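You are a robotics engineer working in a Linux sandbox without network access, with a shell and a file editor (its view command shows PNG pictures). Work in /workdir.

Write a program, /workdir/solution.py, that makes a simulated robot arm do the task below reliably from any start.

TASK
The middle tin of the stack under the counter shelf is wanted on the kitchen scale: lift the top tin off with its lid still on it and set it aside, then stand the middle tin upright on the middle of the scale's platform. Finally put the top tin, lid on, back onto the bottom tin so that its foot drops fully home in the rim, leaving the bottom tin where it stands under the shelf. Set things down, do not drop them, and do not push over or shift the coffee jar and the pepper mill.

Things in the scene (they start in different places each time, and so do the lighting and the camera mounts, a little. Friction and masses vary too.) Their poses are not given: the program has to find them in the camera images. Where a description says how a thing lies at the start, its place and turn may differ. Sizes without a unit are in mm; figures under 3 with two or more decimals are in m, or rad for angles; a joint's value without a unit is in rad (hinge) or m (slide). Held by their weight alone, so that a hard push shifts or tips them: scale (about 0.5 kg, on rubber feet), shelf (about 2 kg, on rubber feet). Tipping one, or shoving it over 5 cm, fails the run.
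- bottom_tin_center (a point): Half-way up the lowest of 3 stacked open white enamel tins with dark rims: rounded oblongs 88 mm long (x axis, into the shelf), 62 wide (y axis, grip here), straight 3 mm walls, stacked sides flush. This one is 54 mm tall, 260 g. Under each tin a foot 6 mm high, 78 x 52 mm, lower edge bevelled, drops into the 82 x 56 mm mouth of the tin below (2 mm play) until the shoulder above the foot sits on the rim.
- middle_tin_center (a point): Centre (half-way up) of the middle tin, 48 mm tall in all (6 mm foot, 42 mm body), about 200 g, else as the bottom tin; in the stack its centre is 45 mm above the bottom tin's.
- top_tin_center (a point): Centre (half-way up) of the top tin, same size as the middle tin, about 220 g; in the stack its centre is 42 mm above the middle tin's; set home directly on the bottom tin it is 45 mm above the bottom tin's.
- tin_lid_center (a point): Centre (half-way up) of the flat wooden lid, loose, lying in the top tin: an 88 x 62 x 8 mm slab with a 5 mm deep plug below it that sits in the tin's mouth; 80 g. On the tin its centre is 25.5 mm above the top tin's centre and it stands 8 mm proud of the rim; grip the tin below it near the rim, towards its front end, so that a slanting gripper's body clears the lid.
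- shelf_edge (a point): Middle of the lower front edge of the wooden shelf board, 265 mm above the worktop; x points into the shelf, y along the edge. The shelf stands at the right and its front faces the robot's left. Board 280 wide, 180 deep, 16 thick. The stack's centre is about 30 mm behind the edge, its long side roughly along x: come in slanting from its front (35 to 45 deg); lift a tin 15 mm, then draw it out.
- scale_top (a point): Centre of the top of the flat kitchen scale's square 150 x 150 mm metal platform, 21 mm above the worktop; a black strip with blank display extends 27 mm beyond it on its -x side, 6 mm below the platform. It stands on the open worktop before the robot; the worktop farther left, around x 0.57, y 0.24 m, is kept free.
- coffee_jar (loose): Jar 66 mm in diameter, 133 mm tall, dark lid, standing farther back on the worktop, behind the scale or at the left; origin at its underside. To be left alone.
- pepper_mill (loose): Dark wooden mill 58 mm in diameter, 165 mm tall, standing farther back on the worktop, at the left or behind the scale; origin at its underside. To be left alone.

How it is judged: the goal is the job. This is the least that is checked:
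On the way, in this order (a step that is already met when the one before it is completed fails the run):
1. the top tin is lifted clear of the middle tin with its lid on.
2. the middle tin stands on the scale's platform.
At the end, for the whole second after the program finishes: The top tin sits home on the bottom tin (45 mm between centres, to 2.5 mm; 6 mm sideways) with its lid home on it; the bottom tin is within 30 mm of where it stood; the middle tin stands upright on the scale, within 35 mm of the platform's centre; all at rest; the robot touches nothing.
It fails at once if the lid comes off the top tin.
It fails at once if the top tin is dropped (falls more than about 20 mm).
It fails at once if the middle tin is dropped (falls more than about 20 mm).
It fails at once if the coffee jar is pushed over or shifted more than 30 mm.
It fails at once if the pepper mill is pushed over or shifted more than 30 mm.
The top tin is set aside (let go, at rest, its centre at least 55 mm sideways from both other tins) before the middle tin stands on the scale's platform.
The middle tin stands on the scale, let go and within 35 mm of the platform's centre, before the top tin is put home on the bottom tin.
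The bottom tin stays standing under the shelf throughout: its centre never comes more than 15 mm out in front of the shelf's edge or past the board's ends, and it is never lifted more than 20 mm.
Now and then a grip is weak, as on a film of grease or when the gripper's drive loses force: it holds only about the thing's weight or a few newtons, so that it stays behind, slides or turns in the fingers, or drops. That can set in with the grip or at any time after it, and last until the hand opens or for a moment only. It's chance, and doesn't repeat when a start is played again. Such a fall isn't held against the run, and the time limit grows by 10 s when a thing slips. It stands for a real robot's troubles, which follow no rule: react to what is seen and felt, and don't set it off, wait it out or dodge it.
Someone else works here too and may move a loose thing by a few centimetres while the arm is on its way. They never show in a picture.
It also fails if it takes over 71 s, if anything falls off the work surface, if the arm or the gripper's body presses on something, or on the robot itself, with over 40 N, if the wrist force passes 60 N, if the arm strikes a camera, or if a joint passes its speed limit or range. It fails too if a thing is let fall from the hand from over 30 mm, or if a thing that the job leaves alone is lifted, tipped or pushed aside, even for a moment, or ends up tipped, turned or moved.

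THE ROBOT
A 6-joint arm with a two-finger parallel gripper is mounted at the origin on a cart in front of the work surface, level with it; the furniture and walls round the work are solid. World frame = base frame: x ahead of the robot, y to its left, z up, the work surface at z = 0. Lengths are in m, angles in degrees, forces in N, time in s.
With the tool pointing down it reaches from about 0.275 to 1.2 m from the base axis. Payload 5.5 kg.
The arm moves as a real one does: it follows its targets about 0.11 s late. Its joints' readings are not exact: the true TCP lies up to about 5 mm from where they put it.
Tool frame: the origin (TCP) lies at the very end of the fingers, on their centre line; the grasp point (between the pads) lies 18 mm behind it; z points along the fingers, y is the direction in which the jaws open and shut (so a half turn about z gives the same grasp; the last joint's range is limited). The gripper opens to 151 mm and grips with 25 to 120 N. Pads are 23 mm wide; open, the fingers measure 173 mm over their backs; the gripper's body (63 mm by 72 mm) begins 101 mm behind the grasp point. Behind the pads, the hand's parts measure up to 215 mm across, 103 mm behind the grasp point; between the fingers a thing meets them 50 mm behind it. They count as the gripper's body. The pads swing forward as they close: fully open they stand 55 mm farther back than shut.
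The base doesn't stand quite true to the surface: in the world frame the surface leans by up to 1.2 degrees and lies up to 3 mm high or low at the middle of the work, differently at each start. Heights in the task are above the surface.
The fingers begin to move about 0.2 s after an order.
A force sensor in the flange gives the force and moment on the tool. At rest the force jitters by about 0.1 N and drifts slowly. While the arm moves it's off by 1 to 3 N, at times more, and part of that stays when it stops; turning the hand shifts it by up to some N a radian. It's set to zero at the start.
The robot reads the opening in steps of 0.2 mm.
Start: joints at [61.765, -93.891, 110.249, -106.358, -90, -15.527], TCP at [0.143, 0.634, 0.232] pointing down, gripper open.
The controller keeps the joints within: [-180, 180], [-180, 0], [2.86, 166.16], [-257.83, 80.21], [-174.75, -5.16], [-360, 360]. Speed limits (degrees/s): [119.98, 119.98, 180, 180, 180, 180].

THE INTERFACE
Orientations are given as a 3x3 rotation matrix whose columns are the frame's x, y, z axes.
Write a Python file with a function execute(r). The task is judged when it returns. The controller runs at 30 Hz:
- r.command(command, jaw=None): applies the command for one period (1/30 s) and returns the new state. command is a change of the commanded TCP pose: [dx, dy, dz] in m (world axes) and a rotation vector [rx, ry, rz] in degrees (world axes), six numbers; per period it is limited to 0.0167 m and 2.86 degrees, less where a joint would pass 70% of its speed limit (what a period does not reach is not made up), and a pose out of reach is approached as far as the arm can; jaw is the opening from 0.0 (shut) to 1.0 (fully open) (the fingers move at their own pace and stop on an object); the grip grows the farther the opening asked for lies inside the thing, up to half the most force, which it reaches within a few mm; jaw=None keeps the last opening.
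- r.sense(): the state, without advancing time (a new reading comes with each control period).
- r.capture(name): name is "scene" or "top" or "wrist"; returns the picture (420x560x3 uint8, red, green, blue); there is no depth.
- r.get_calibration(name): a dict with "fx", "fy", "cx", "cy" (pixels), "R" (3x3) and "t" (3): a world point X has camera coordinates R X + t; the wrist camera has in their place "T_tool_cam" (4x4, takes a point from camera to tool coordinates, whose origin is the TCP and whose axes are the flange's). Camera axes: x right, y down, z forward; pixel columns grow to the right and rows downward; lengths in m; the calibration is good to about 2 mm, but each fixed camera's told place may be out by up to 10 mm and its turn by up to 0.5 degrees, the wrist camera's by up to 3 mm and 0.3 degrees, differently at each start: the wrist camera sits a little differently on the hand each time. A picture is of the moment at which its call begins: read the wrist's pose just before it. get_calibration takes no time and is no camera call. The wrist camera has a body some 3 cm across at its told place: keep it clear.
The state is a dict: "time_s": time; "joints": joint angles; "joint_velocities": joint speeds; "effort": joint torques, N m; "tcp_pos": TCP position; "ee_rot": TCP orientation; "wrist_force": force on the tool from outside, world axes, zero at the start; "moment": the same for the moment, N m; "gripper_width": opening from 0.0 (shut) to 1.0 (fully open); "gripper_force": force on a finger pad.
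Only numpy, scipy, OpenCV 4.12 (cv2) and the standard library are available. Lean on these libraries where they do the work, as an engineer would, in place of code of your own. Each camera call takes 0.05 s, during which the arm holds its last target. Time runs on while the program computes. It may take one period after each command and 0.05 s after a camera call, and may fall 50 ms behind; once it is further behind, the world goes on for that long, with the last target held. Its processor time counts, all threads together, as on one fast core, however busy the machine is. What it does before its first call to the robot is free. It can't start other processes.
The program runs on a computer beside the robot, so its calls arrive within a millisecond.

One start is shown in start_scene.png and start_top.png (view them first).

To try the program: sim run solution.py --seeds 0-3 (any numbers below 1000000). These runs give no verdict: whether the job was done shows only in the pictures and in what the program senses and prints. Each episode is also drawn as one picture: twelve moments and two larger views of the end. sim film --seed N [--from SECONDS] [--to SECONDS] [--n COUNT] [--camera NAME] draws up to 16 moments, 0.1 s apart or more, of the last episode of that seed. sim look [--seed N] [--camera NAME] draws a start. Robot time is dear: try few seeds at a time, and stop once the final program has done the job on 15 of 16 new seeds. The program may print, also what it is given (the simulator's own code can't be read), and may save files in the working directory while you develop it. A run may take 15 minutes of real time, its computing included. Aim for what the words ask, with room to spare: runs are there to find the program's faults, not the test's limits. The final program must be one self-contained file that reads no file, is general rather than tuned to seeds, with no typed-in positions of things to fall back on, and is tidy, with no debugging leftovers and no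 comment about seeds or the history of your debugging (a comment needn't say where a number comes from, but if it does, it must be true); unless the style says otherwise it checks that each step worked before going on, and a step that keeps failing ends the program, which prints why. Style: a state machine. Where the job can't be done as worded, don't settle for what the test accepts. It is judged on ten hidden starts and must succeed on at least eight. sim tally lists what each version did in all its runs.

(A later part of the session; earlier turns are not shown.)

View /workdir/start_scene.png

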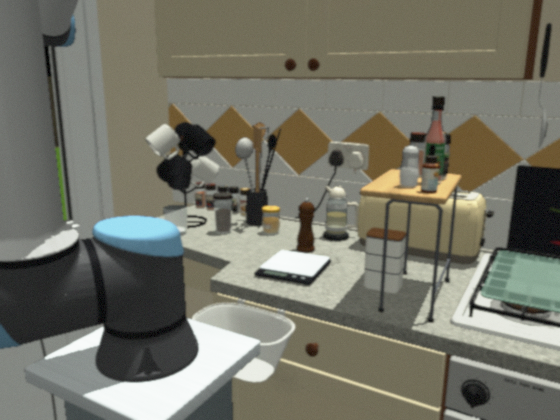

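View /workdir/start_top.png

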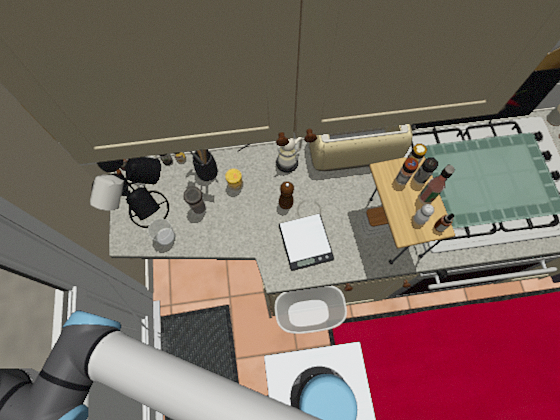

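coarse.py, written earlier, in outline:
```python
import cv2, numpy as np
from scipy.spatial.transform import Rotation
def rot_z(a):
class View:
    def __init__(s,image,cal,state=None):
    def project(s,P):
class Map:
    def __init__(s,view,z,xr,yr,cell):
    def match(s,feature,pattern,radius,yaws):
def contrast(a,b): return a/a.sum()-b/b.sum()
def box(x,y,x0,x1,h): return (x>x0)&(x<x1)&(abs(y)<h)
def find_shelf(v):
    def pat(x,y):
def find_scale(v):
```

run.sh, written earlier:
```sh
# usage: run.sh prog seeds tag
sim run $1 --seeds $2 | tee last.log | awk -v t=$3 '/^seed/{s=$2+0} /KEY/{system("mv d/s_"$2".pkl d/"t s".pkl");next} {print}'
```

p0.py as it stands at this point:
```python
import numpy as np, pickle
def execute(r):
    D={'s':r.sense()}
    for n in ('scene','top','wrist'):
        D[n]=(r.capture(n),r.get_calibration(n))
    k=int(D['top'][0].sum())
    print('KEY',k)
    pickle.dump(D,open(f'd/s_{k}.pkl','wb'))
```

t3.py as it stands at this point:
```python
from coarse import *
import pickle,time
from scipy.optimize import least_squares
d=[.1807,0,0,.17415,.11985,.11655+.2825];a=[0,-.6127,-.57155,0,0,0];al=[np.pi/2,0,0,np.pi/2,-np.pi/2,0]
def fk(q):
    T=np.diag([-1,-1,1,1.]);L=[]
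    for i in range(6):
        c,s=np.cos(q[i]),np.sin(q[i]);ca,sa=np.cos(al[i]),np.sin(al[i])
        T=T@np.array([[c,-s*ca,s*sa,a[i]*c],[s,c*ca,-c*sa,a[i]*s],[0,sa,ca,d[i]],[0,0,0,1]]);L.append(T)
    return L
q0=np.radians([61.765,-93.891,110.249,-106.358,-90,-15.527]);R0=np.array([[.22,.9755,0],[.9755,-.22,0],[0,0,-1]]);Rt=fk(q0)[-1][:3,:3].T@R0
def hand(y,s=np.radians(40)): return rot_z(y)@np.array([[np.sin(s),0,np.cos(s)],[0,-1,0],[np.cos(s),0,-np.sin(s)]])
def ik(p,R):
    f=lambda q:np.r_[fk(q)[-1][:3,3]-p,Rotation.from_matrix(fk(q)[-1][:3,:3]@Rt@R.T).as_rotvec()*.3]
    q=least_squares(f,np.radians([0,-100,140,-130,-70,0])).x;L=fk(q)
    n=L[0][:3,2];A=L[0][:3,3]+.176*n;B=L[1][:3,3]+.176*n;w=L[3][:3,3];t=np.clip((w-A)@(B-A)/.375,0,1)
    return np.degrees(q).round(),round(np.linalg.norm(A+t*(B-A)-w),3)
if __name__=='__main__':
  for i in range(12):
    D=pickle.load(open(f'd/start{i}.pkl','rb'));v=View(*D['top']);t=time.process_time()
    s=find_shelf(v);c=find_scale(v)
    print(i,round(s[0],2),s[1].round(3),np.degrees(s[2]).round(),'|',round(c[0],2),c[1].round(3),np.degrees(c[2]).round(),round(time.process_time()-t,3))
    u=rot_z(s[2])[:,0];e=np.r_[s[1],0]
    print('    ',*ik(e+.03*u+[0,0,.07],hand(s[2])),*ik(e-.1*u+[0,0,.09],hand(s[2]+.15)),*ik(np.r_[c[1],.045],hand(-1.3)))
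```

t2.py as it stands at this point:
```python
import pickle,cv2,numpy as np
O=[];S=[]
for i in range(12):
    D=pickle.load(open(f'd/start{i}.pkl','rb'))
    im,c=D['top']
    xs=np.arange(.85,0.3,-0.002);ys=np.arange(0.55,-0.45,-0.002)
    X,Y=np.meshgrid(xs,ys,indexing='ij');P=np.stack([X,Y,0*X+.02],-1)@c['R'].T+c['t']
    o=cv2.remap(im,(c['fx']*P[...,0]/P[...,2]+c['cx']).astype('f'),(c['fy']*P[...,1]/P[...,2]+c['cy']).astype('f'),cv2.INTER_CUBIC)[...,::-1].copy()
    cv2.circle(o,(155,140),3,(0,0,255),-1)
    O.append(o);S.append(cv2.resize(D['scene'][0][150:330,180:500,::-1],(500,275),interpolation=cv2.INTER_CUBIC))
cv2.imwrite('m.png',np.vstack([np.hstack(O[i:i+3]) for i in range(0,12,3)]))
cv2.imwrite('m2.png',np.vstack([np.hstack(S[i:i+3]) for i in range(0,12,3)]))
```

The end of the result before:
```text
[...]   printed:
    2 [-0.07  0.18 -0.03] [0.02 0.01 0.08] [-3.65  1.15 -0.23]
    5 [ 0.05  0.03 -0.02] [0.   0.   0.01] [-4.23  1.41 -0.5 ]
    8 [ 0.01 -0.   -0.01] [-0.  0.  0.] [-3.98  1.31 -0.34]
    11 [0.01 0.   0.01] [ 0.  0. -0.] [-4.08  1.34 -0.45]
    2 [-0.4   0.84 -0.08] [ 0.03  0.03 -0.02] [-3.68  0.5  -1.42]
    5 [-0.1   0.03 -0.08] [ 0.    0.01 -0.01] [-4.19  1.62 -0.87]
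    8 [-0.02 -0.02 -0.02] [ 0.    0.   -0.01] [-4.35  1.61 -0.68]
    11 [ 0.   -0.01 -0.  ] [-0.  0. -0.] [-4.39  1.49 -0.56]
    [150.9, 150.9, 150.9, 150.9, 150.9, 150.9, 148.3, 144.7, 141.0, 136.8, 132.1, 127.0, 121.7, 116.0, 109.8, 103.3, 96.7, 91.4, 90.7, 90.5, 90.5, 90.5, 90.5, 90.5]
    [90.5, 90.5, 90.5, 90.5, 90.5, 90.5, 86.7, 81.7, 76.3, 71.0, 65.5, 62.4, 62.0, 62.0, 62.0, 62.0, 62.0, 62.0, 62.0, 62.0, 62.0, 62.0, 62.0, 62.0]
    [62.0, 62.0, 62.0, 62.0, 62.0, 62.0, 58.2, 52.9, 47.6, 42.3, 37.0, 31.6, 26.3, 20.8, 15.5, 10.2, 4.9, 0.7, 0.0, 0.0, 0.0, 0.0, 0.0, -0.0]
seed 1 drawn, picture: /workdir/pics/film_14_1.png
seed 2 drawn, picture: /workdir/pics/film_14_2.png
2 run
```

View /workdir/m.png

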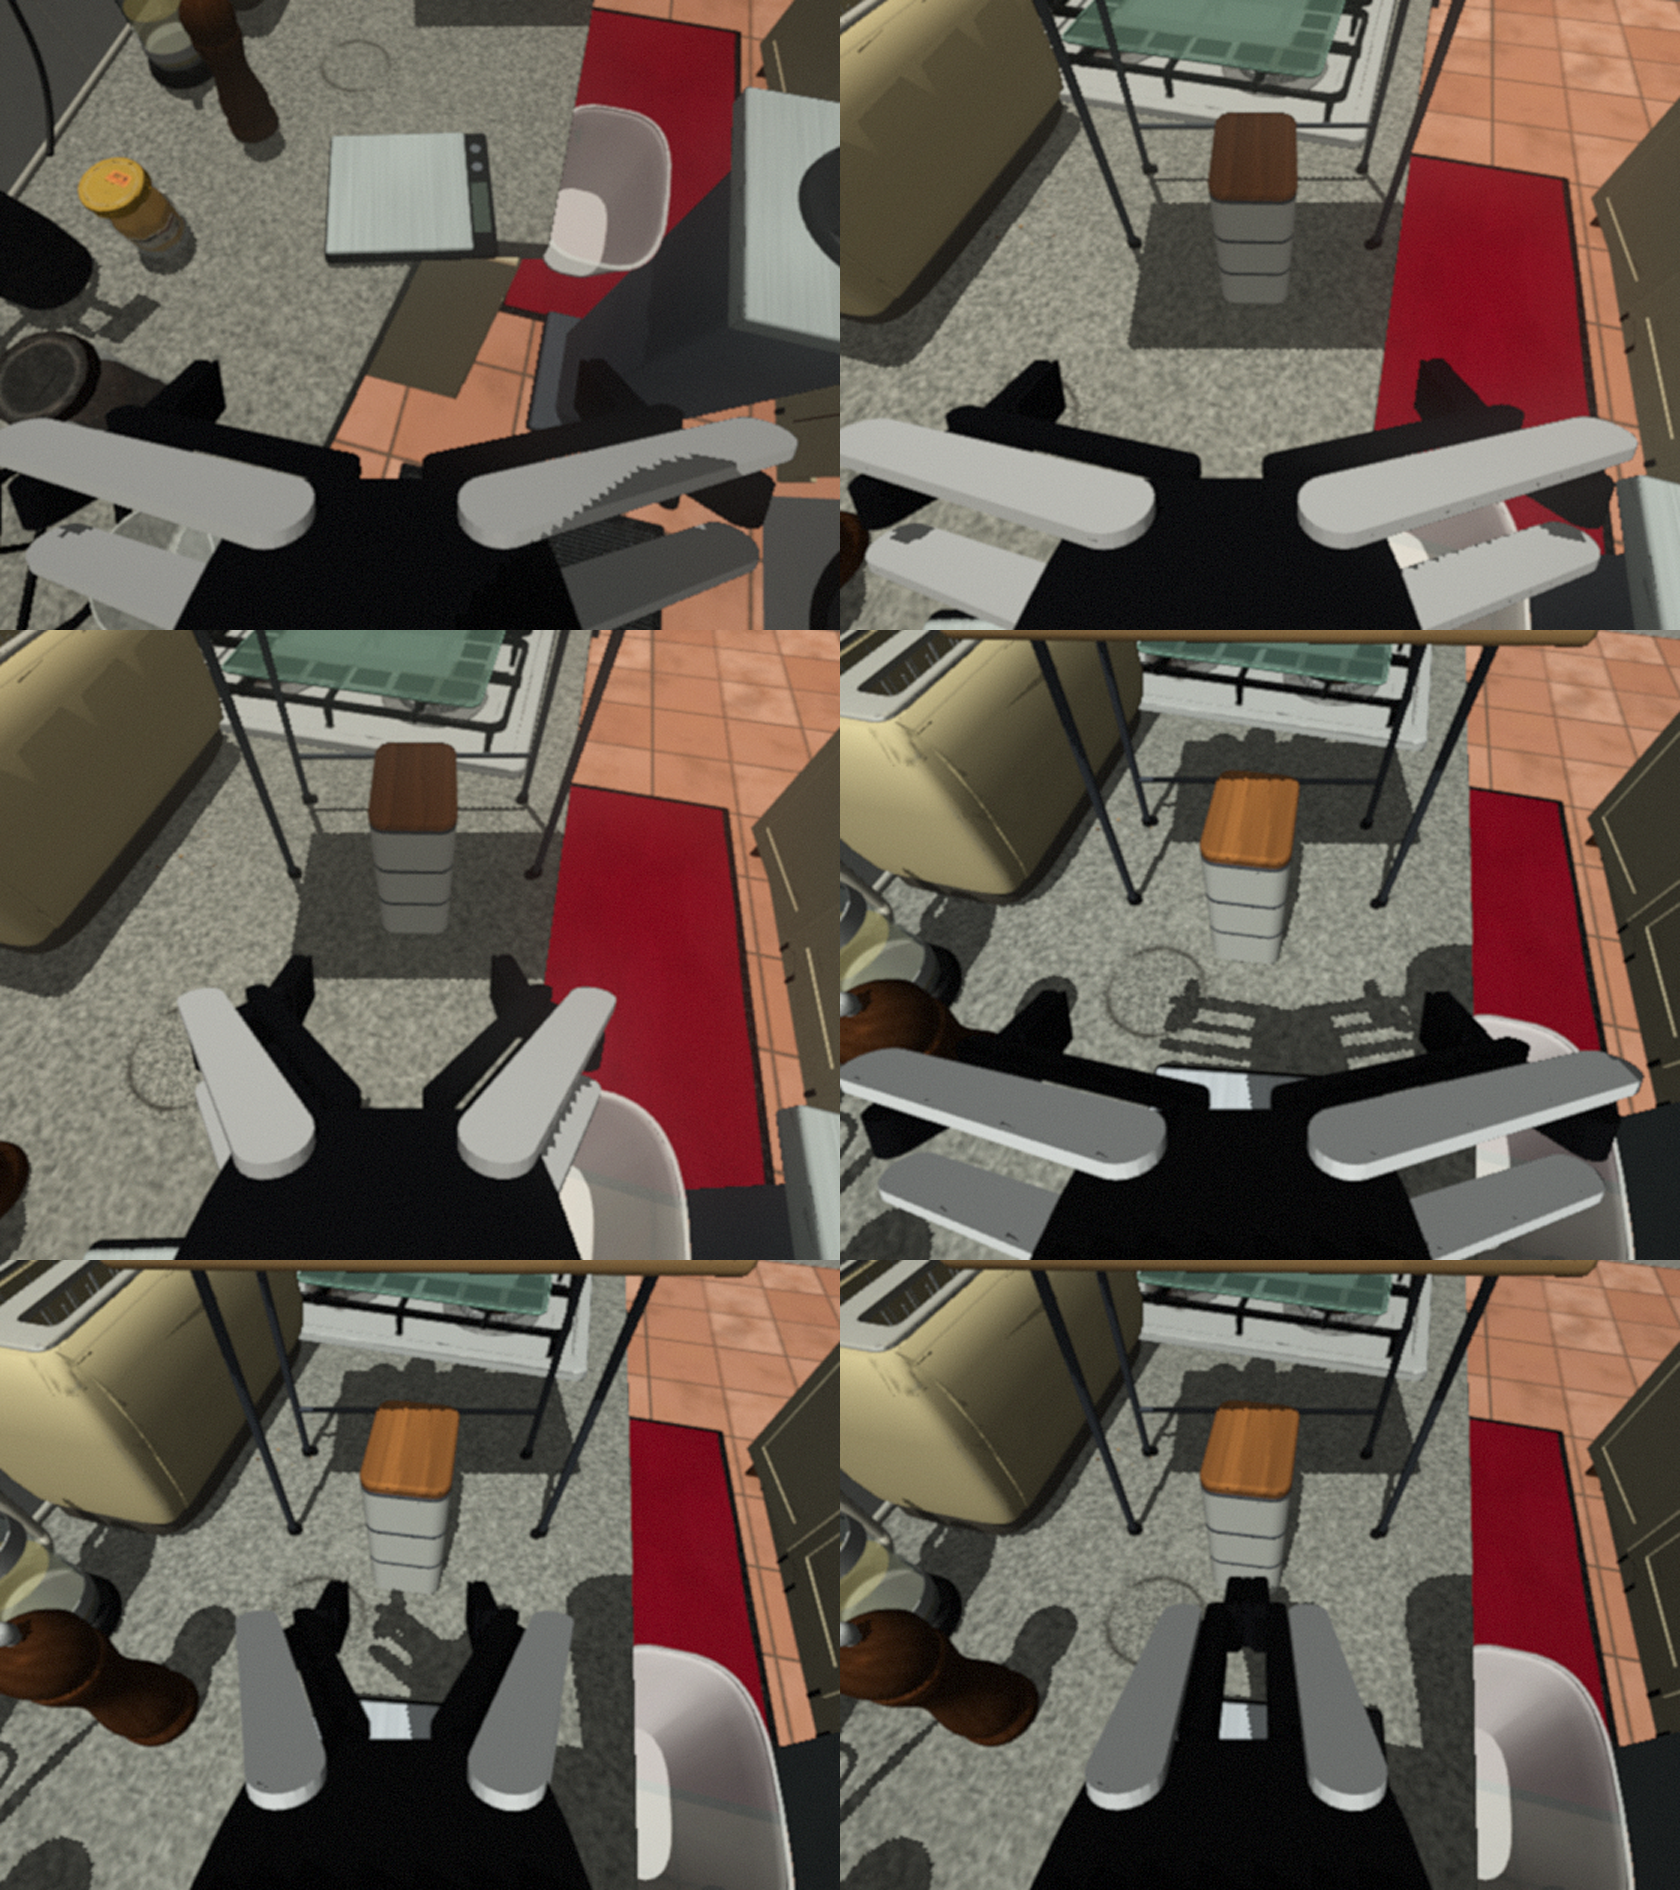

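```bash
cd /workdir; python3 -c "
import pickle,cv2,numpy as np
L=pickle.load(open('d/a1.pkl','rb'));M=pickle.load(open('d/a2.pkl','rb'))
z=lambda a:cv2.resize(a[...,::-1],None,fx=6,fy=6,interpolation=cv2.INTER_NEAREST)
cv2.imwrite('m.png',np.vstack([np.hstack([z(L[1][0][65:225,215:335]),z(M[1][0][75:235,215:335])]),z(L[3][0][200:270,150:390]),z(M[2][0][200:270,150:390])]))
print(M[1][0][148:166,270]);print(L[1][0][125:142,275]);print(L[1][0][115,242:252])
from coarse import *
for X in L,M:
  v=View(*X[4]);s=X[4][2];print(v.project(s['tcp_pos']+np.array([[.0115,0,0],[.0115,0,-.005],[.0115,0,-.01],[.0115,0,-.02],[.0115,0.0755,-.055]])@s['ee_rot'].T))
print(M[4][0][207:218,266,1],M[3][0][209:220,227,1],M[2][0][213:224,210,1],M[1][0][236:246,145,1])
"
```

View /workdir/m.png

```text
[[146  95  48]
 [148  95  50]
 [157 102  53]
 [162 104  53]
 [158 103  54]
 [139  88  44]
 [118  76  37]
 [102  66  35]
 [ 89  60  33]
 [ 85  68  59]
 [ 70  72  78]
 [ 89  93  92]
 [137 142 136]
 [159 161 155]
 [163 166 155]
 [158 162 150]
 [159 159 152]
 [160 163 153]]
[[ 72  45  29]
 [ 78  54  35]
 [ 77  50  32]
 [ 78  51  32]
 [ 74  51  31]
 [ 71  45  28]
 [ 69  47  31]
 [ 70  49  33]
 [ 62  45  38]
 [ 47  42  39]
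 [ 44  47  44]
 [ 71  68  66]
 [ 92  91  82]
 [ 93  92  85]
 [100  98  88]
 [ 94  93  86]
 [ 91  93  84]]
[[135 135 123]
 [134 134 121]
 [133 134 118]
 [115 108  93]
 [ 86  68  55]
 [ 69  48  34]
 [ 71  46  33]
 [ 69  48  29]
 [ 71  47  30]
 [ 77  51  36]]
[[269.5300156  206.40913025]
 [269.39762671 208.49183784]
 [269.25974128 210.66101558]
 [268.96605225 215.281255  ]
 [388.07814386 235.16710739]]
[[269.52586734 206.41381059]
 [269.3933935  208.49662261]
 [269.25541957 210.66590949]
 [268.96154195 215.28638274]
 [388.0734901  235.17326338]]
[153 157 150 126  52   0   9  14   5   4  11] [134 132 136 130 100  49  15   2   5   0   6] [101 122 128 118  88  33   4   4   3   2   0] [47 51 60 62 60 33 11  4  9  0]
```

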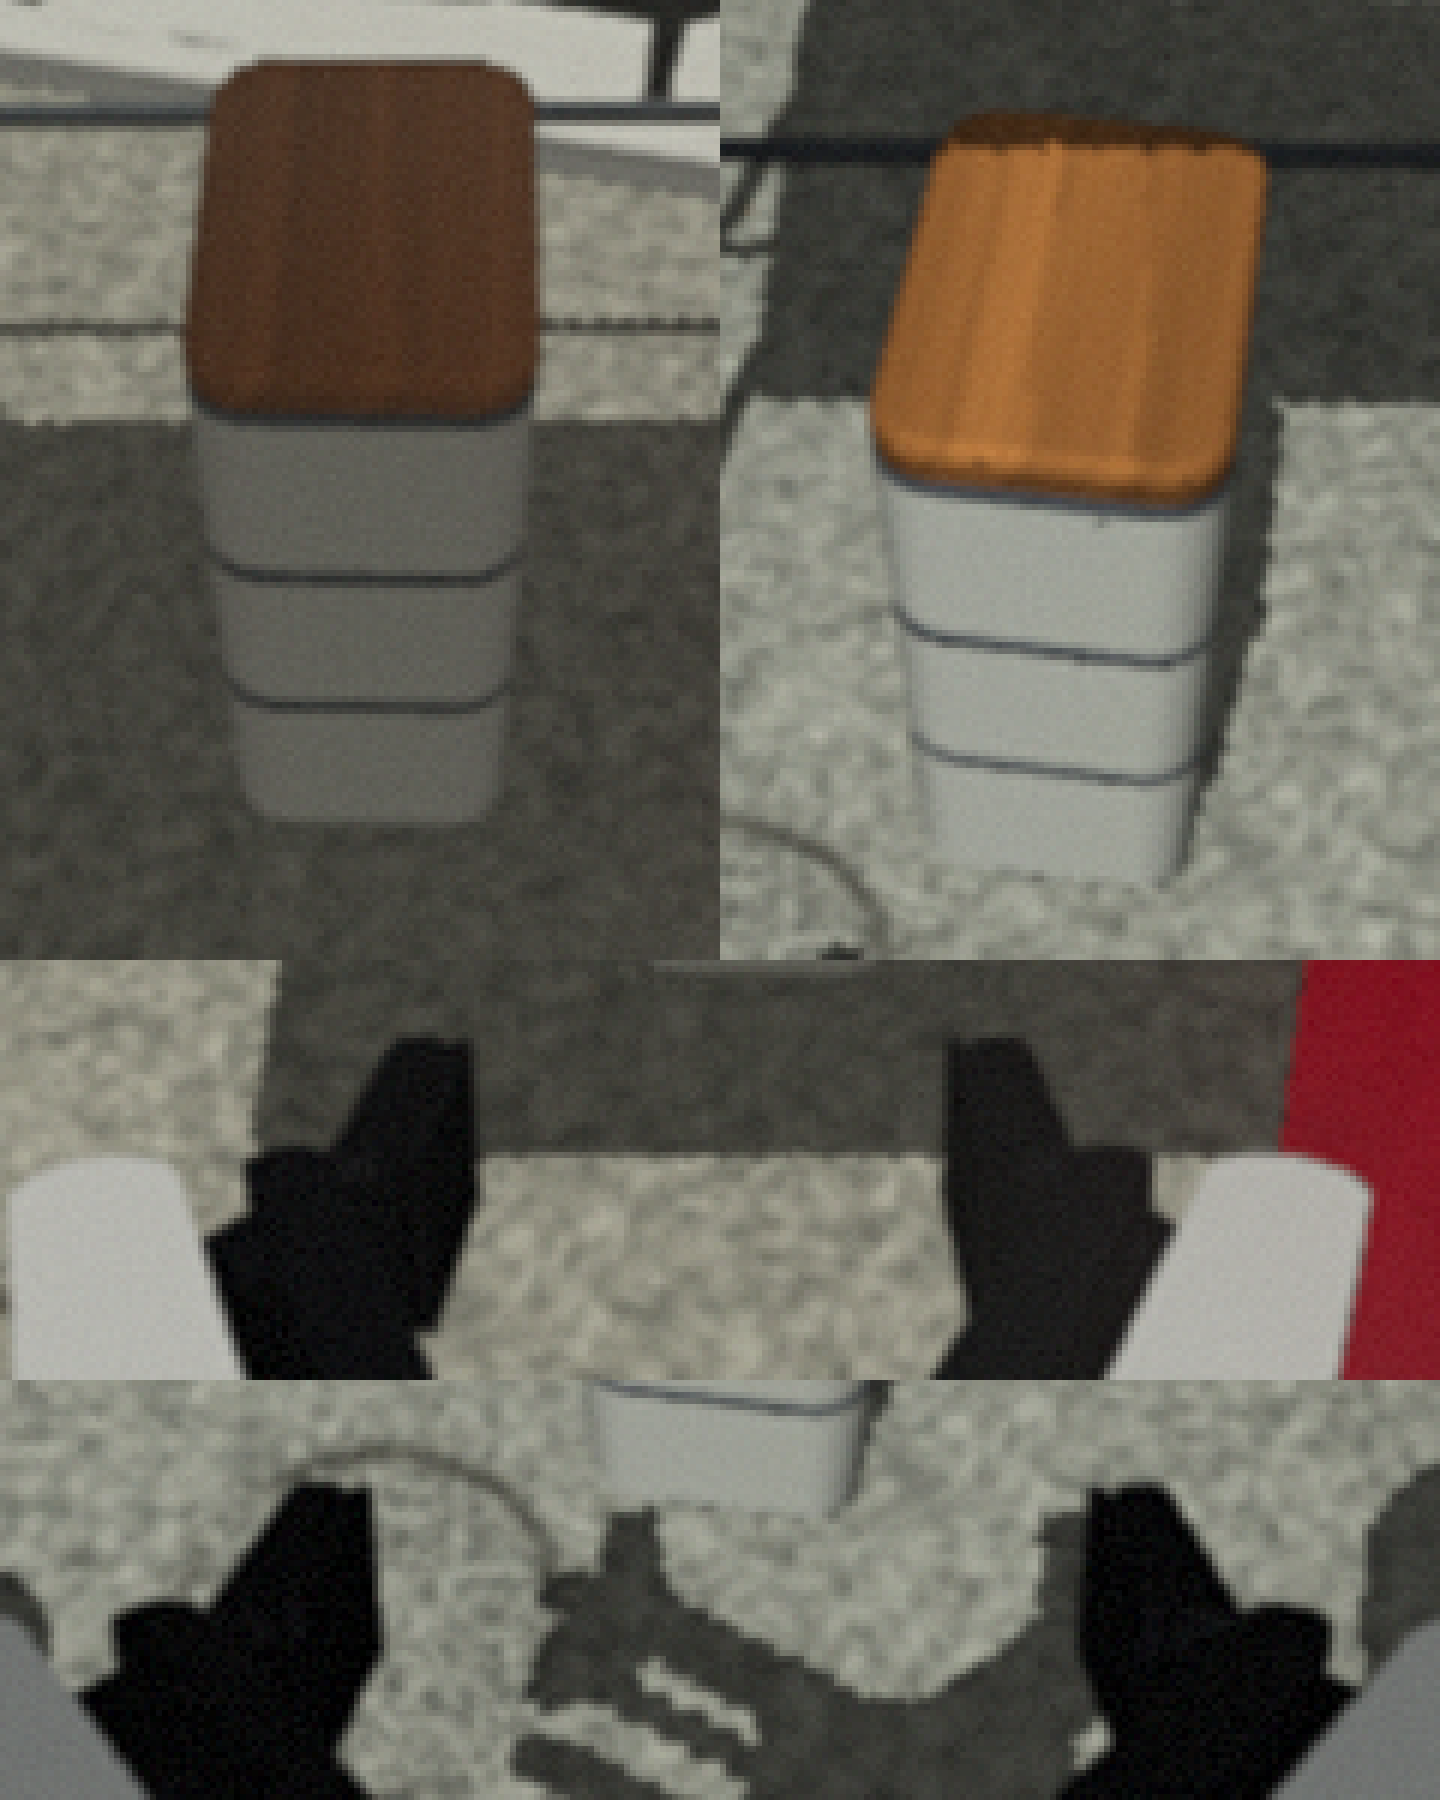

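```bash
cd /workdir; cat > solution.py <<'E'
"""Take the middle tin out of a stack under a shelf, stand it on the scale, restack the top tin.

The top camera gives the rough layout. The wrist camera measures each tin just before it is
gripped, in the hand, and after it is let go. Tins are lowered until the force sensor feels
them land. Poses are 4x4 matrices; a tin's frame lies in the middle of its rim, x along its length.
Lengths are in m, angles in rad.
"""
from dataclasses import dataclass

import cv2
import numpy as np
from scipy.ndimage import distance_transform_edt, map_coordinates, uniform_filter1d
from scipy.optimize import least_squares
from scipy.spatial.transform import Rotation

cv2.setNumThreads(1)
DEG = np.pi / 180
UP = np.array([0.0, 0.0, 1.0])
RATE = 30

# The things.
TIN_HALF = np.array([0.044, 0.031])
TIN_CORNER = 0.012
TIN_HEIGHT = 0.048
TIN_BODY = 0.042
BOTTOM_HEIGHT = 0.054
WALL = 0.003
LID_HEIGHT = 0.008
SHELF_TOP = 0.281
SHELF_HALF_WIDTH = 0.14
SCALE_HALF = 0.075
SCALE_STRIP = 0.027
SCALE_HEIGHT = 0.021
FREE_AREA = np.array([0.57, 0.24])  # the part of the worktop that the task says is kept free

# The hand.
STROKE = 0.151
OPEN = 0.086
SQUEEZE = 0.052
PAD_BACK = 0.025      # from the TCP back to the middle of the pads when they hold a tin
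FINGERTIP_ROW = 208   # the hand fills the wrist picture only below this row
SLANT = 40 * DEG
GRIP_DEPTH = 0.011    # of the middle of the pads below the rim
LIFT = 0.015
DRAW_OUT = 0.11
STAND_OFF = 0.085
TRAVEL_HEIGHT = 0.14
FAST, CARRY, NEAR, SLOW, TOUCH = 0.35, 0.2, 0.1, 0.04, 0.008  # m/s
MAX_TRIES = 4


class StepFailed(Exception):
    """A step did not work; `resume` is the state to try again from, or None to give up."""

    def __init__(self, why, resume=None):
        super().__init__(why)
        self.resume = resume


# ---------------------------------------------------------------- geometry

def frame(position=(0, 0, 0), yaw=0.0, pitch=0.0):
    pose = np.eye(4)
    pose[:3, :3] = Rotation.from_euler("ZY", [yaw, pitch]).as_matrix()
    pose[:3, 3] = position
    return pose


def apply(pose, points):
    return np.asarray(points) @ pose[:3, :3].T + pose[:3, 3]


def relative(base, pose):
    return np.linalg.inv(base) @ pose


def yaw_of(pose):
    return np.arctan2(-pose[0, 1], pose[1, 1])


def pitch_of(pose):
    return np.arctan2(-pose[2, 0], pose[2, 2])


def tilt_of(pose):
    return np.arccos(min(pose[2, 2], 1.0))


def ahead(yaw):
    return np.array([np.cos(yaw), np.sin(yaw), 0.0])


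def oblong_distance(x, y, half, corner=0.0):
    """Signed distance from the outline of a rounded oblong, negative inside."""
    dx, dy = abs(x) - half[0] + corner, abs(y) - half[1] + corner
    return np.hypot(np.maximum(dx, 0), np.maximum(dy, 0)) + np.minimum(np.maximum(dx, dy), 0) - corner


def oblong_outline(half, corner, step):
    """Points on the outline of a rounded oblong, and their outward normals."""
    centres = (np.asarray(half) - corner) * np.array([[1, 1], [-1, 1], [-1, -1], [1, -1]])
    centres = np.c_[centres, np.zeros(4)]
    samples = []
    for k in range(4):
        start, end = centres[k - 1], centres[k]
        count = int(np.linalg.norm(end - start) / step)
        samples += [(c, ahead(k * 90 * DEG)) for c in np.linspace(start, end, count)]
        samples += [(end, ahead((k + t) * 90 * DEG)) for t in np.linspace(0, 1, int(2 * corner / step))[1:-1]]
    centres, normals = np.array(samples).transpose(1, 0, 2)
    return centres + corner * normals, normals


# ---------------------------------------------------------------- vision

class View:
    """A picture, the pose of its camera, and the pixels that the hand does not cover."""

    def __init__(self, image, calibration, pose):
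        self.image = image
        self.focal = np.array([calibration["fx"], calibration["fy"]])
        self.centre = np.array([calibration["cx"], calibration["cy"]])
        self.pose = pose
        self.clear = np.ones(image.shape[:2], np.float32)

    def project(self, points):
        local = (points - self.pose[:3, 3]) @ self.pose[:3, :3]
        return local[..., :2] / np.maximum(local[..., 2:], 1e-3) * self.focal + self.centre

    def brightness(self):
        return np.log(self.image[..., 1].astype(np.float32) + self.image[..., 2] + 30)

    def brownness(self):
        red, green, blue = cv2.split(self.image.astype(np.float32))
        return np.maximum(np.minimum(red - green, 3 * (green - blue)), -5)


def sample(picture, pixels):
    return cv2.remap(picture, pixels.astype(np.float32), None, cv2.INTER_LINEAR)


def contrast(inside, outside):
    return inside / inside.sum() - outside / outside.sum()


class PlaneMap:
    """A square of the x-y plane of `pose`, onto which pictures are warped."""

    def __init__(self, view, pose, half, cell):
        self.pose, self.cell = pose, cell
        x, y = self.grid(half)
        self.points = apply(pose, np.stack([x, y, 0 * x], -1))
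        self.pixels = view.project(self.points)

    def grid(self, half):
        n = int(half / self.cell)
        return np.mgrid[-n:n + 1, -n:n + 1] * self.cell

    def warp(self, picture):
        return sample(picture, self.pixels)

    def match(self, feature, pattern, half, turns):
        """Score and pose of the place and turn at which pattern(x, y) fits the feature best."""
        x, y = self.grid(half)
        best = -np.inf, None
        for turn in turns:
            c, s = np.cos(turn), np.sin(turn)
            template = cv2.GaussianBlur(pattern(c * x + s * y, c * y - s * x).astype(np.float32), (3, 3), 0.6)
            scores = cv2.matchTemplate(feature.astype(np.float32), template, cv2.TM_CCORR)
            _, score, _, (j, i) = cv2.minMaxLoc(scores)
            if score > best[0]:
                pose = self.pose @ frame(yaw=turn)
                pose[:3, 3] = self.points[i + len(x) // 2, j + len(x) // 2]
                best = score, pose
        return best


def turns(limit, step):
    return np.arange(-limit, limit + 1, step) * DEG


def trace(view, pose, contour, reach):
    """Seek a contour within `reach` pixels: its visible points, their normals in the picture,
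    the pixels at which they were found, and which of them stood out enough."""
    points, normals, picture, is_line, least = contour
    pixels = view.project(apply(pose, points))
    visible = sample(view.clear, pixels[None])[0] > 0.99
    if visible.sum() < 3:
        return np.zeros((0, 3)), np.zeros((0, 2)), np.zeros((0, 2)), np.zeros(0, bool)
    points, normals, pixels = points[visible], normals[visible], pixels[visible]
    along = view.project(apply(pose, points + 1e-4 * np.cross(UP, normals))) - pixels
    along /= np.linalg.norm(along, axis=1, keepdims=True)
    across = along[:, ::-1] * [-1, 1]
    offsets = np.arange(-reach, reach + 0.1, 0.25)

    def profile(shift):
        line = pixels[:, None] + (offsets + shift)[:, None] * across[:, None]
        return np.mean([sample(picture, line + k * along[:, None]) for k in (-1, 0, 1)], axis=0)

    if is_line:
        sides = np.minimum(profile(-3.5), profile(3.5))
        response = sides - (profile(-1) + profile(0) + profile(1)) / 3
    else:
        response = profile(-1) - profile(1)
    response = uniform_filter1d(response, 5, axis=1)
    peak = offsets[response.argmax(1)]
    return points, across, pixels + peak[:, None] * across, (response.max(1) > least) & (abs(peak) < reach)


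def fit_contours(view, guess, contours_of, tilt_spread, height_spread):
    """Refine a pose on its contours. Returns it with the share of contour points that agree."""
    def pose_of(step):
        change = np.eye(4)
        change[:3, :3] = cv2.Rodrigues(step[3:] * DEG)[0]
        change[:3, 3] = step[:3] / 1000
        return guess @ change

    def misses(step):
        return ((view.project(apply(pose_of(step), points)) - found) * across).sum(1)

    step = np.zeros(6)  # mm and degrees
    stiffness = np.array([0.01, 0.01, 0.001 / height_spread, 1.0, DEG / tilt_spread, 0.01])
    for reach in (5, 3, 2):
        pose = pose_of(step)
        eye = relative(pose, view.pose)[:3, 3]
        traces = [trace(view, pose, contour, reach) for contour in contours_of(eye)]
        points, across, found, strong = (np.concatenate(part) for part in zip(*traces))
        if strong.sum() < 20:
            return guess, 0.0
        for tolerance in (reach, reach / 3):
            weights = strong / np.hypot(1, misses(step) / tolerance)
            step = least_squares(lambda s: np.r_[weights * misses(s), stiffness * s], step,
                                 method="lm", ftol=1e-3).x
    return pose_of(step), np.mean(strong & (abs(misses(step)) < 1))


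LID_OUTLINE = oblong_outline(TIN_HALF, TIN_CORNER, 0.002)
RIM_OUTLINE = oblong_outline(TIN_HALF - WALL / 2, TIN_CORNER - WALL / 2, 0.002)
SCALE_OUTLINE = oblong_outline([SCALE_HALF] * 2, 0.004, 0.003)


def find_tin(view, guess, lidded, radius, turn=20, tilt_spread=DEG):
    """Pose and agreement of a tin near `guess`, from its wooden lid or else its dark rim."""
    plane = PlaneMap(view, guess @ frame(UP * (LID_HEIGHT if lidded else -WALL) / 2), radius + 0.06, 0.0015)
    if lidded:
        picture = view.brownness()
        feature = picture > 0.15 * view.image[..., 0] + 3

        def pattern(x, y):
            d = oblong_distance(x, y, TIN_HALF, TIN_CORNER)
            return contrast(d < 0, (d > 0) & (d < 0.01))

        def contours_of(eye):
            points, normals = LID_OUTLINE
            turned_away = ((eye - points) * normals).sum(1) < 0
            return [(points + np.outer(turned_away, UP * LID_HEIGHT), normals, picture, False, 5)]
    else:
        picture = view.brightness()
        feature = np.minimum(cv2.morphologyEx(cv2.blur(picture, (3, 3)), cv2.MORPH_BLACKHAT, np.ones((9, 9))), 0.3)

        def pattern(x, y):
            d = oblong_distance(x, y, TIN_HALF, TIN_CORNER)
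            return contrast((d < 0) & (d > -WALL), (d < -0.005) & (d > -0.01))

        def contours_of(eye):
            points, normals = RIM_OUTLINE
            return [(points - UP * WALL / 2, normals, picture, True, 0.04)]

    _, rough = plane.match(plane.warp(feature * view.clear), pattern, 0.06, turns(turn, 4))
    return fit_contours(view, rough @ relative(plane.pose, guess), contours_of, tilt_spread, 0.02)


def find_scale_roughly(view):
    """The bright platform with its black strip, anywhere on the worktop before the robot."""
    def pattern(x, y):
        d = oblong_distance(x, y, [SCALE_HALF] * 2)
        strip = (d > 0.002) & (d < SCALE_STRIP) & (x < 0) & (abs(y) < SCALE_HALF)
        return contrast(d < -0.002, strip) + contrast((d < -0.002) & (d > -0.012), (d > 0.001) & (d < 0.006))

    plane = PlaneMap(view, frame([0.55, 0.08, SCALE_HEIGHT]), 0.37, 0.003)
    score, pose = plane.match(np.log(plane.warp(view.image).min(2) + 20.0), pattern, 0.135, turns(36, 3))
    return pose if score > 0.6 else None


def find_scale(view, guess, height_spread):
    """Pose and agreement of the scale's platform near `guess`, from the edges that show."""
    def pattern(x, y):
        d = oblong_distance(x, y, [SCALE_HALF] * 2)
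        return contrast((d < 0) & (d > -0.006), (d > 0) & (d < 0.006))

    picture = np.log(view.image[..., 2].astype(np.float32) + 15)
    plane = PlaneMap(view, guess, 0.18, 0.002)
    warped = plane.warp(picture)
    feature = np.clip(warped - cv2.GaussianBlur(warped, (0, 0), 3), -0.04, 0.04) * plane.warp(view.clear)
    _, rough = plane.match(feature, pattern, 0.11, turns(18, 3))
    return fit_contours(view, rough, lambda eye: [(*SCALE_OUTLINE, picture, False, 0.06)], DEG, height_spread)


def find_shelf(view):
    """The middle of the front edge of the wooden board, x pointing into the shelf."""
    def pattern(x, y):
        board = (x > 0) & (x < 0.06) & (abs(y) < SHELF_HALF_WIDTH)
        return contrast(board, (x > -0.025) & (x < 0.06) & (abs(y) < SHELF_HALF_WIDTH + 0.025) & ~board)

    plane = PlaneMap(view, frame([0.52, -0.2, SHELF_TOP], -90 * DEG), 0.4, 0.004)
    wood = cv2.inRange(cv2.cvtColor(plane.warp(view.image), cv2.COLOR_RGB2HSV), (12, 70, 110), (27, 170, 255))
    score, pose = plane.match(wood / 255, pattern, 0.18, turns(40, 2))
    return pose if score > 0.5 else None


class Worktop:
    """Distances to the things that stand on the worktop and to its front edge, seen from above."""

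    def __init__(self, view, scale):
        plane = PlaneMap(view, frame([*FREE_AREA, 0]), 0.36, 0.004)
        self.origin, self.cell = plane.points[0, 0, :2], plane.cell
        _, saturation, value = cv2.split(cv2.cvtColor(cv2.blur(plane.warp(view.image), (3, 3)), cv2.COLOR_RGB2HSV))
        other = (saturation > 70) | (value < 0.55 * np.median(value[saturation < 40]))
        other &= scale_distance(scale, plane.points) > 0.01
        _, labels = cv2.connectedComponents(cv2.morphologyEx(other.astype(np.uint8), cv2.MORPH_OPEN, np.ones((3, 3))))
        floor = np.isin(labels, labels[plane.points[..., 0] < scale[0, 3]]) & (labels > 0)
        self.to_edge = distance_transform_edt(~floor) * self.cell
        self.to_things = distance_transform_edt(floor | (labels == 0)) * self.cell

    def distance(self, field, points):
        cells = (np.atleast_2d(points)[:, :2] - self.origin) / self.cell
        return map_coordinates(field, cells.T, order=1, mode="nearest")

    def hand_room(self, hand):
        """Gap between the standing things and a hand with a tin in it, taken as three discs."""
        centres = hand[:3] - np.outer([0.0, 0.06, 0.13], ahead(hand[3]))
        return (self.distance(self.to_things, centres) - [0.058, 0.085, 0.06]).min()


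def scale_distance(scale, points):
    local = apply(np.linalg.inv(scale), points)
    return oblong_distance(local[..., 0] + SCALE_STRIP / 2, local[..., 1], [SCALE_HALF + SCALE_STRIP / 2, SCALE_HALF])


# ---------------------------------------------------------------- the arm

TOOL_AXES = np.array([[0, 0, 1], [0, -1, 0], [1, 0, 0]])  # in a hand frame whose x runs along the fingers


def hand_frame(hand):
    """A hand is (x, y, z, yaw, slant): the middle of the pads and the way the fingers point."""
    return frame(hand[:3], hand[3], hand[4])


def shifted(hand, back=0.0, up=0.0):
    return hand + np.r_[UP * up - back * ahead(hand[3]), 0, 0]


class Arm:
    """Smooth, guarded motions of the hand, and its cameras."""

    def __init__(self, robot):
        self.robot = robot
        self.state = robot.sense()
        self.target = self.hand()
        self.wrist = robot.get_calibration("wrist")
        self.mount = np.array(self.wrist["T_tool_cam"])
        self.jaw = None

    def hand(self):
        axes = self.state["ee_rot"] @ TOOL_AXES.T
        return np.r_[self.state["tcp_pos"] - PAD_BACK * axes[:, 0], yaw_of(axes), pitch_of(axes)]

    def opening(self):
        return self.state["gripper_width"] * STROKE

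    def has_tin(self):
        return abs(self.opening() - 2 * TIN_HALF[1]) < 0.004

    def step(self, hand):
        old, new = (hand_frame(h) @ frame([PAD_BACK, 0, 0]) for h in (self.target, hand))
        turn = Rotation.from_matrix(new[:3, :3] @ old[:3, :3].T).as_rotvec(degrees=True)
        self.state = self.robot.command(np.r_[new[:3, 3] - old[:3, 3], turn], self.jaw)
        self.target = hand

    def wait(self, seconds):
        """Hold still; returns the mean wrist force."""
        forces = []
        for _ in range(round(seconds * RATE)):
            self.step(self.target)
            forces.append(self.state["wrist_force"])
        return np.mean(forces, axis=0)

    def set_jaw(self, opening, seconds=0.6):
        self.jaw = opening / STROKE
        self.wait(seconds)

    def path(self, legs):
        """Targets through the legs (hand, speed), with start, corners and end smoothed."""
        path = [self.target]
        for goal, speed in legs:
            change = goal - path[-1]
            seconds = max(np.linalg.norm(change[:3]) / speed, np.linalg.norm(change[3:]) / (200 * DEG * speed))
            path += list(np.linspace(path[-1], goal, int(seconds * RATE) + 2)[1:])
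        window = 2 * int(2 + 20 * max(speed for _, speed in legs)) + 1
        path = np.pad(path, ((window // 2 + 2,) * 2, (0, 0)), mode="edge")
        for size in (window, 5):
            path = uniform_filter1d(path, size, axis=0, mode="nearest")
        return path[1:]

    def move(self, *legs, until=lambda: False):
        """Follow the legs. False if `until` cut the motion short or the hand met something."""
        for _ in range(3):
            trail = [(self.hand(), self.state["wrist_force"])] * 10
            for hand in self.path(legs):
                self.step(hand)
                if np.linalg.norm(self.state["wrist_force"] - trail[-10][1]) > 15:
                    self.step(trail[-2][0])
                    self.wait(0.4)
                    self.target = self.hand()
                    return False
                if until():
                    self.wait(0.3)
                    return False
                trail.append((self.hand(), self.state["wrist_force"]))
            self.wait(0.2)
            if np.all(abs(self.hand() - self.target) < [0.001, 0.001, 0.001, 0.3 * DEG, 0.3 * DEG]):
                return True
            self.target = self.hand()  # the controller left part of the motion out
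            legs = [(legs[-1][0], NEAR)]
        return False

    def touch_down(self, depth):
        """Sink by at most `depth`, until what the hand holds is borne from below."""
        forces = [self.wait(0.1)[2]] * 12
        for _ in range(int(depth / TOUCH * RATE)):
            self.step(shifted(self.target, up=-TOUCH / RATE))
            forces.append(self.state["wrist_force"][2])
            if forces[-1] - np.median(forces[-24:-6]) > 3.0:
                self.step(np.r_[self.target[:2], self.hand()[2], self.target[3:]])
                self.wait(0.2)
                return True
        return False

    def look_from_top(self):
        calibration = self.robot.get_calibration("top")
        pose = np.eye(4)
        pose[:3] = np.c_[calibration["R"], calibration["t"]]
        return View(self.robot.capture("top"), calibration, np.linalg.inv(pose))

    def look(self):
        self.state = self.robot.sense()
        tool = np.eye(4)
        tool[:3] = np.c_[self.state["ee_rot"], self.state["tcp_pos"]]
        view = View(self.robot.capture("wrist"), self.wrist, tool @ self.mount)
        half = self.opening() / 2 - 0.003
        gap = [[0.011, half, 0.005], [0.011, half, -0.065], [0.011, 0.012, -0.1]]
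        gap = np.r_[gap, np.flipud(gap) * [1, -1, 1]]
        view.clear[FINGERTIP_ROW:] = 0
        cv2.fillConvexPoly(view.clear, view.project(apply(tool, gap)).round().astype(np.int32), 1)
        return view

    def centre_camera(self):
        """Correct the wrist camera's sideways place from where the two pads show in its picture."""
        view = View(self.robot.capture("wrist"), self.wrist, self.mount)
        picture = view.image[..., 1].astype(np.float32)
        z, shift = np.meshgrid(np.linspace(-0.05, -0.035, 8), np.linspace(-0.006, 0.006, 61), indexing="ij")
        edges = []
        for side in (-1, 1):
            points = np.stack([np.full_like(z, 0.011), side * (self.opening() / 2 + shift), z], -1)
            slope = np.gradient(sample(picture, view.project(points)).mean(0))
            edges.append(side * shift[0, uniform_filter1d(slope, 7).argmin()])
        if abs(edges[0] - edges[1]) < 0.003:
            self.mount[1, 3] -= np.mean(edges)


# ---------------------------------------------------------------- the job

@dataclass
class Tin:
    name: str
    lidded: bool
    grip_forward: float      # how far towards its front end it is gripped
    pose: np.ndarray = None  # where it was last seen


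class Job:
    """The state machine: each state is a method that returns the next one."""

    def __init__(self, robot):
        self.arm = Arm(robot)
        self.top = Tin("top tin", True, 0.006)
        self.middle = Tin("middle tin", False, 0.0)
        self.bottom = Tin("bottom tin", False, 0.0)
        self.tin, self.deliver = self.top, self.set_aside  # the tin being moved, and the state that places it
        self.in_hand = None
        self.shelf = self.scale = self.worktop = self.spots = self.surface = None

    def run(self):
        state, failures = self.survey, {}
        while state:
            try:
                state = state()
            except StepFailed as failure:
                key = state.__name__, self.deliver.__name__
                failures[key] = failures.get(key, 0) + 1
                if failure.resume is None or failures[key] >= MAX_TRIES:
                    print(f"Stopped in {state.__name__}: {failure}")
                    return
                print(f"{self.arm.state['time_s']:.1f} s, {state.__name__}: {failure}; trying again")
                state = failure.resume
        print("Done: the middle tin is on the scale and the top tin is home on the bottom tin.")

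    # ------------------------------------------------------------ helpers

    def see(self, tin, view, radius):
        """Update a standing tin's pose; False if it is not seen near where it was."""
        pose, agreement = find_tin(view, frame(tin.pose[:3, 3], yaw_of(tin.pose)), tin.lidded, radius)
        if agreement > 0.7:
            tin.pose = pose
        return agreement > 0.7

    def see_in_hand(self, view):
        """Update the held tin's place in the hand; returns how far it has slid and turned."""
        hand = hand_frame(self.arm.hand())
        pose, agreement = find_tin(view, hand @ self.in_hand, self.tin.lidded, 0.02, 0, 10 * DEG)
        change = relative(hand @ self.in_hand, pose)
        self.tin.pose, self.in_hand = pose, relative(hand, pose)
        return np.linalg.norm(change[:3, 3]), tilt_of(change)

    def grip_on(self, tin):
        return np.r_[apply(tin.pose, [-tin.grip_forward, 0, -GRIP_DEPTH]), yaw_of(tin.pose), SLANT]

    def hand_for(self, rim, yaw):
        """The hand that holds its tin level with the middle of the rim at `rim`."""
        hand = np.r_[0, 0, 0, yaw, SLANT]
        hand[:3] = rim - apply(hand_frame(hand), self.in_hand[:3, 3])
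        return hand

    def route(self, start, goal, speed):
        """Legs from start to goal, bent towards the robot as far as the standing things require."""
        def merit(via):
            way = np.r_[np.linspace(start, via, 6)[2:], np.linspace(via, goal, 6)[1:-2]]
            return min(0.06, *map(self.worktop.hand_room, way)) + 0.1 * via[0]

        via = max(((start + goal) / 2 - [bend, 0, 0, 0, 0] for bend in (0, 0.03, 0.06)), key=merit)
        return [(via, speed), (goal, speed)]

    def go(self, *legs):
        if not self.arm.move(*legs):
            raise StepFailed("the hand was held up on its way")

    # ------------------------------------------------------------ states

    def survey(self):
        view = self.arm.look_from_top()
        self.shelf, self.scale = find_shelf(view), find_scale_roughly(view)
        if self.shelf is None or self.scale is None:
            raise StepFailed("the shelf or the scale is not seen from above", self.survey)
        self.worktop = Worktop(view, self.scale)

        def merit(hand):
            room = min(self.worktop.hand_room(hand), scale_distance(self.scale, hand[:3]) - 0.055,
                       self.worktop.distance(self.worktop.to_edge, hand[:3])[0] - 0.03)
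            return min(room, 0.05) - 0.1 * np.linalg.norm(hand[:2] - FREE_AREA) - 0.005 * hand[3]

        self.spots = sorted((np.r_[FREE_AREA + [dx, dy], 0, yaw * DEG, SLANT] for yaw in (-45, -30, -15)
                             for dx in np.arange(0, 0.11, 0.015) for dy in np.arange(-0.06, 0.07, 0.015)), key=merit)
        return self.measure_scale

    def measure_scale(self):
        self.arm.jaw = OPEN / STROKE
        self.go((shifted(np.r_[self.scale[:3, 3], -65 * DEG, 50 * DEG], 0.16, 0.18), FAST))
        self.arm.centre_camera()
        self.scale, agreement = find_scale(self.arm.look(), self.scale, 0.01)
        return self.find_stack

    def find_stack(self):
        self.top.pose = self.shelf @ frame([0.03, 0, BOTTOM_HEIGHT + 2 * TIN_BODY - SHELF_TOP])
        self.go((shifted(self.grip_on(self.top), 0.12, 0.05), FAST))
        if not self.see(self.top, self.arm.look(), 0.09):
            raise StepFailed("the stack is not seen under the shelf", self.find_stack)
        self.middle.pose = self.top.pose @ frame(-UP * TIN_BODY)
        self.bottom.pose = self.middle.pose @ frame(-UP * TIN_BODY)
        return self.approach

    def approach(self):
        self.go((shifted(self.grip_on(self.tin), STAND_OFF, 0.025), FAST))
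        if not self.see(self.tin, self.arm.look(), 0.06):
            raise StepFailed("tin not seen")
        grip = self.grip_on(self.tin)
        self.go((shifted(grip, 0.07, 0.02), NEAR), (grip, NEAR))
        self.see(self.tin, self.arm.look(), 0.02)
        self.arm.set_jaw(SQUEEZE)
        self.in_hand = relative(hand_frame(self.arm.hand()), self.tin.pose)
        self.see_in_hand(self.arm.look())
        self.go((shifted(grip, 0, LIFT), SLOW))
        self.see_in_hand(self.arm.look())
        if self.deliver != self.restack:
            self.go((shifted(grip, DRAW_OUT, LIFT), NEAR))
            self.see_in_hand(self.arm.look())
        return self.deliver

    def put(self):
        print(self.arm.touch_down(0.025), self.arm.hand())
        self.see_in_hand(self.arm.look())
        self.arm.set_jaw(OPEN)
        self.go((shifted(self.arm.target, STAND_OFF, 0.06), NEAR))
        self.see(self.tin, self.arm.look(), 0.03)

    def set_aside(self):
        spot = self.spots[-1]
        goal = self.hand_for(spot[:3] + UP * (self.scale[2, 3] - SCALE_HEIGHT + TIN_HEIGHT), spot[3])
        self.go(*self.route(self.arm.target, shifted(goal, 0, 0.04), CARRY))
        self.see_in_hand(self.arm.look())
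        self.go((shifted(goal, 0, 0.01), NEAR))
        print(goal)
        self.put()
        self.tin, self.deliver = self.middle, self.weigh
        start = shifted(self.arm.target, 0, 0.04)
        self.go((start, FAST), *self.route(start, shifted(self.grip_on(self.tin), STAND_OFF, 0.025), FAST))
        return self.approach

    def weigh(self):
        goal = self.hand_for(self.scale[:3, 3] + UP * TIN_HEIGHT, -70 * DEG)
        self.go((shifted(goal, 0, 0.02), CARRY))
        find_scale(self.arm.look(), self.scale, 0.001)
        self.go((shifted(goal, 0, 0.006), NEAR))
        print(goal)
        self.put()
        find_scale(self.arm.look(), self.scale, 0.001)
        self.tin, self.deliver = self.top, self.restack
        self.go((shifted(self.grip_on(self.tin), STAND_OFF, 0.085), FAST))
        return self.approach

    def restack(self):
        goal = self.hand_for(self.bottom.pose[:3, 3] + UP * TIN_BODY, yaw_of(self.bottom.pose))
        start = shifted(self.arm.target, 0, 0.075)
        self.go((start, CARRY), *self.route(start, shifted(goal, DRAW_OUT + 0.03, 0.035), CARRY))
        view = self.arm.look()
        self.see_in_hand(view)
        self.see(self.bottom, view, 0.04)
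        goal = self.hand_for(self.bottom.pose[:3, 3] + UP * TIN_BODY, yaw_of(self.bottom.pose))
        self.go((shifted(goal, 0.03, 0.035), NEAR), (shifted(goal, 0, 0.01), NEAR))
        print(goal)
        self.put()


def execute(r):
    Job(r).run()
E
cat > dbg_tail.py <<'E'


import pickle, traceback
np.set_printoptions(precision=4, suppress=True, linewidth=160)
LOG={'calls':[],'st':[]}
class Rec:
    def __init__(s,r): s.r=r
    def __getattr__(s,n): return getattr(s.r,n)
    def command(s,c,j=None):
        x=s.r.command(c,j); LOG['st'].append(x); return x
def _wrap(f):
    def g(view,*a,**k):
        o=f(view,*a,**k); t=LOG['st'][-1]['time_s']
        LOG['calls'].append((f.__name__,t,view.image,view.pose,view.clear>0,a,k,o,LOG['st'][-1]))
        return o
    return g
find_tin=_wrap(find_tin); find_scale=_wrap(find_scale)
def execute(r):
    LOG['calls'].clear(); LOG['st'].clear()
    k=int(abs(r.get_calibration('top')['t'][0])*1e9); print('KEY',k)
    j=Job(Rec(r))
    try: j.run()
    except Exception: print(traceback.format_exc())
    finally:
        print('mount',j.arm.mount[1,3].round(4))
        pickle.dump(LOG,open(f'd/s_{k}.pkl','wb'))
E
cat > go.sh <<'E'
cat solution.py dbg_tail.py > dbg.py; bash run.sh dbg.py $1 r
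E
cat > show.py <<'E'
import sys,pickle
from solution import *
np.set_printoptions(precision=1,suppress=True,linewidth=170)
CAL=pickle.load(open('d/start0.pkl','rb'))['wrist'][1]
def mk(c):
    v=View(c[2],CAL,c[3]);v.clear=c[4].astype('f');return v
def hf(s):
    ax=s['ee_rot']@TOOL_AXES.T;T=np.eye(4);T[:3,:3]=ax;T[:3,3]=s['tcp_pos']-PAD_BACK*ax[:,0];return T
if __name__=='__main__':
    L=pickle.load(open(f'd/r{sys.argv[1]}.pkl','rb'));I=[]
    t0,t1=map(float,sys.argv[2:4]) if len(sys.argv)>2 else (0,999)
    for n,c in enumerate(L['calls']):
        if not t0<=c[1]<=t1: continue
        v=mk(c);p,a=globals()[c[0]](v,*c[5],**c[6])
        print(n,f'{c[1]:.1f}',c[0],c[5][1],f'{a:.2f}',p[:3,3]*1e3,np.array([yaw_of(p),pitch_of(p),p[2,1]])/DEG,'rel',(frame(yaw=-yaw_of(hf(c[8])))[:3,:3]@(p[:3,3]-hf(c[8])[:3,3]))*1e3,c[8]['wrist_force'],round(c[8]['gripper_force']),round(c[8]['gripper_width']*151,1))
        im=cv2.resize((c[2][...,::-1]*(.7+.3*c[4][...,None])).astype('u1'),None,fx=1.3,fy=1.3,interpolation=cv2.INTER_CUBIC)
        for u in v.project(apply(p,(SCALE_OUTLINE if c[0]=='find_scale' else LID_OUTLINE)[0][::3])): cv2.circle(im,tuple(int(x) for x in ((u+.5)*1.3).clip(-9,9999)),1,(0,255,0),-1)
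        im=im[20:400,170:540].copy();cv2.putText(im,f'{n} {c[1]:.1f} {a:.2f}',(5,15),0,.5,(0,255,255));I.append(im)
    I=I[:30]
    while len(I)%5:I.append(I[0]*0)
    cv2.imwrite('m.png',np.vstack([np.hstack(I[i:i+5]) for i in range(0,len(I),5)]))
E
python3 - <<'E'
from show import *
for i in range(12):
    D=pickle.load(open(f'd/start{i}.pkl','rb'));im,c=D['top'];P=np.eye(4);P[:3]=np.c_[c['R'],c['t']];v=View(im,c,np.linalg.inv(P))
    j=Job.__new__(Job);j.arm=type('A',(),{'look_from_top':lambda s:v})();j.survey();h=j.spots[-1]
    print(i,j.shelf[:2,3]*1e3,j.scale[:2,3]*1e3,h[:2]*1e3,round(h[3]/DEG),round(j.worktop.hand_room(h)*1e3),round(scale_distance(j.scale,h[:3])*1e3))
    if i in(1,2):
        L=pickle.load(open(f'd/a{i}.pkl','rb'))
        for n,(im,c,s) in enumerate(L[:3]):
            T=np.eye(4);T[:3]=np.c_[s['ee_rot'],s['tcp_pos']];v=View(im,c,T@c['T_tool_cam'])
            p,a=find_scale(v,j.scale,.01) if n==0 else find_tin(v,j.shelf@frame([.03,0,.138-.281]),True,.09)
            print('   ',a,p[:3,3]*1e3,yaw_of(p)/DEG,pitch_of(p)/DEG)
E
```

```text
0 [ 524. -192.] [508. -37.] [585. 240.] -45 76 195
1 [ 476. -228.] [511. 125.] [615. 300.] -15 42 98
    1.0 [526.4 114.1  18.8] 16.41776306396191 0.5761764301892899
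    1.0 [ 490.1 -277.1  135.8] -76.71021342518246 1.0615331913650268
    1.0 [ 490.1 -277.1  135.8] -76.81605762078948 1.0853719599384413
2 [ 552. -128.] [505.  71.] [570. 240.] -45 17 83
    1.0 [498.8  71.6  17.9] 9.139534946123046 -0.4555398089686028
    0.9647887323943662 [ 562.8 -163.7  130.3] -84.71993674514954 1.5406637815554254
    0.971830985915493 [ 562.9 -164.   130. ] -84.79638095798315 1.4745529069959797
3 [ 488. -188.] [493. 182.] [660. 180.] -15 30 91
4 [ 480. -144.] [475. 200.] [660. 180.] -15 60 110
5 [ 492. -296.] [520. -46.] [570. 240.] -45 96 214
6 [ 512. -252.] [499.  11.] [570. 240.] -45 76 154
7 [536. -96.] [496.  95.] [600. 255.] -45 53 106
8 [ 516. -120.] [535.  14.] [570. 240.] -45 69 153
9 [ 496. -232.] [568.  29.] [585. 240.] -45 91 121
10 [ 536. -288.] [523. -13.] [570. 240.] -45 84 161
11 [488. -96.] [520.  95.] [570. 285.] -45 66 115
```

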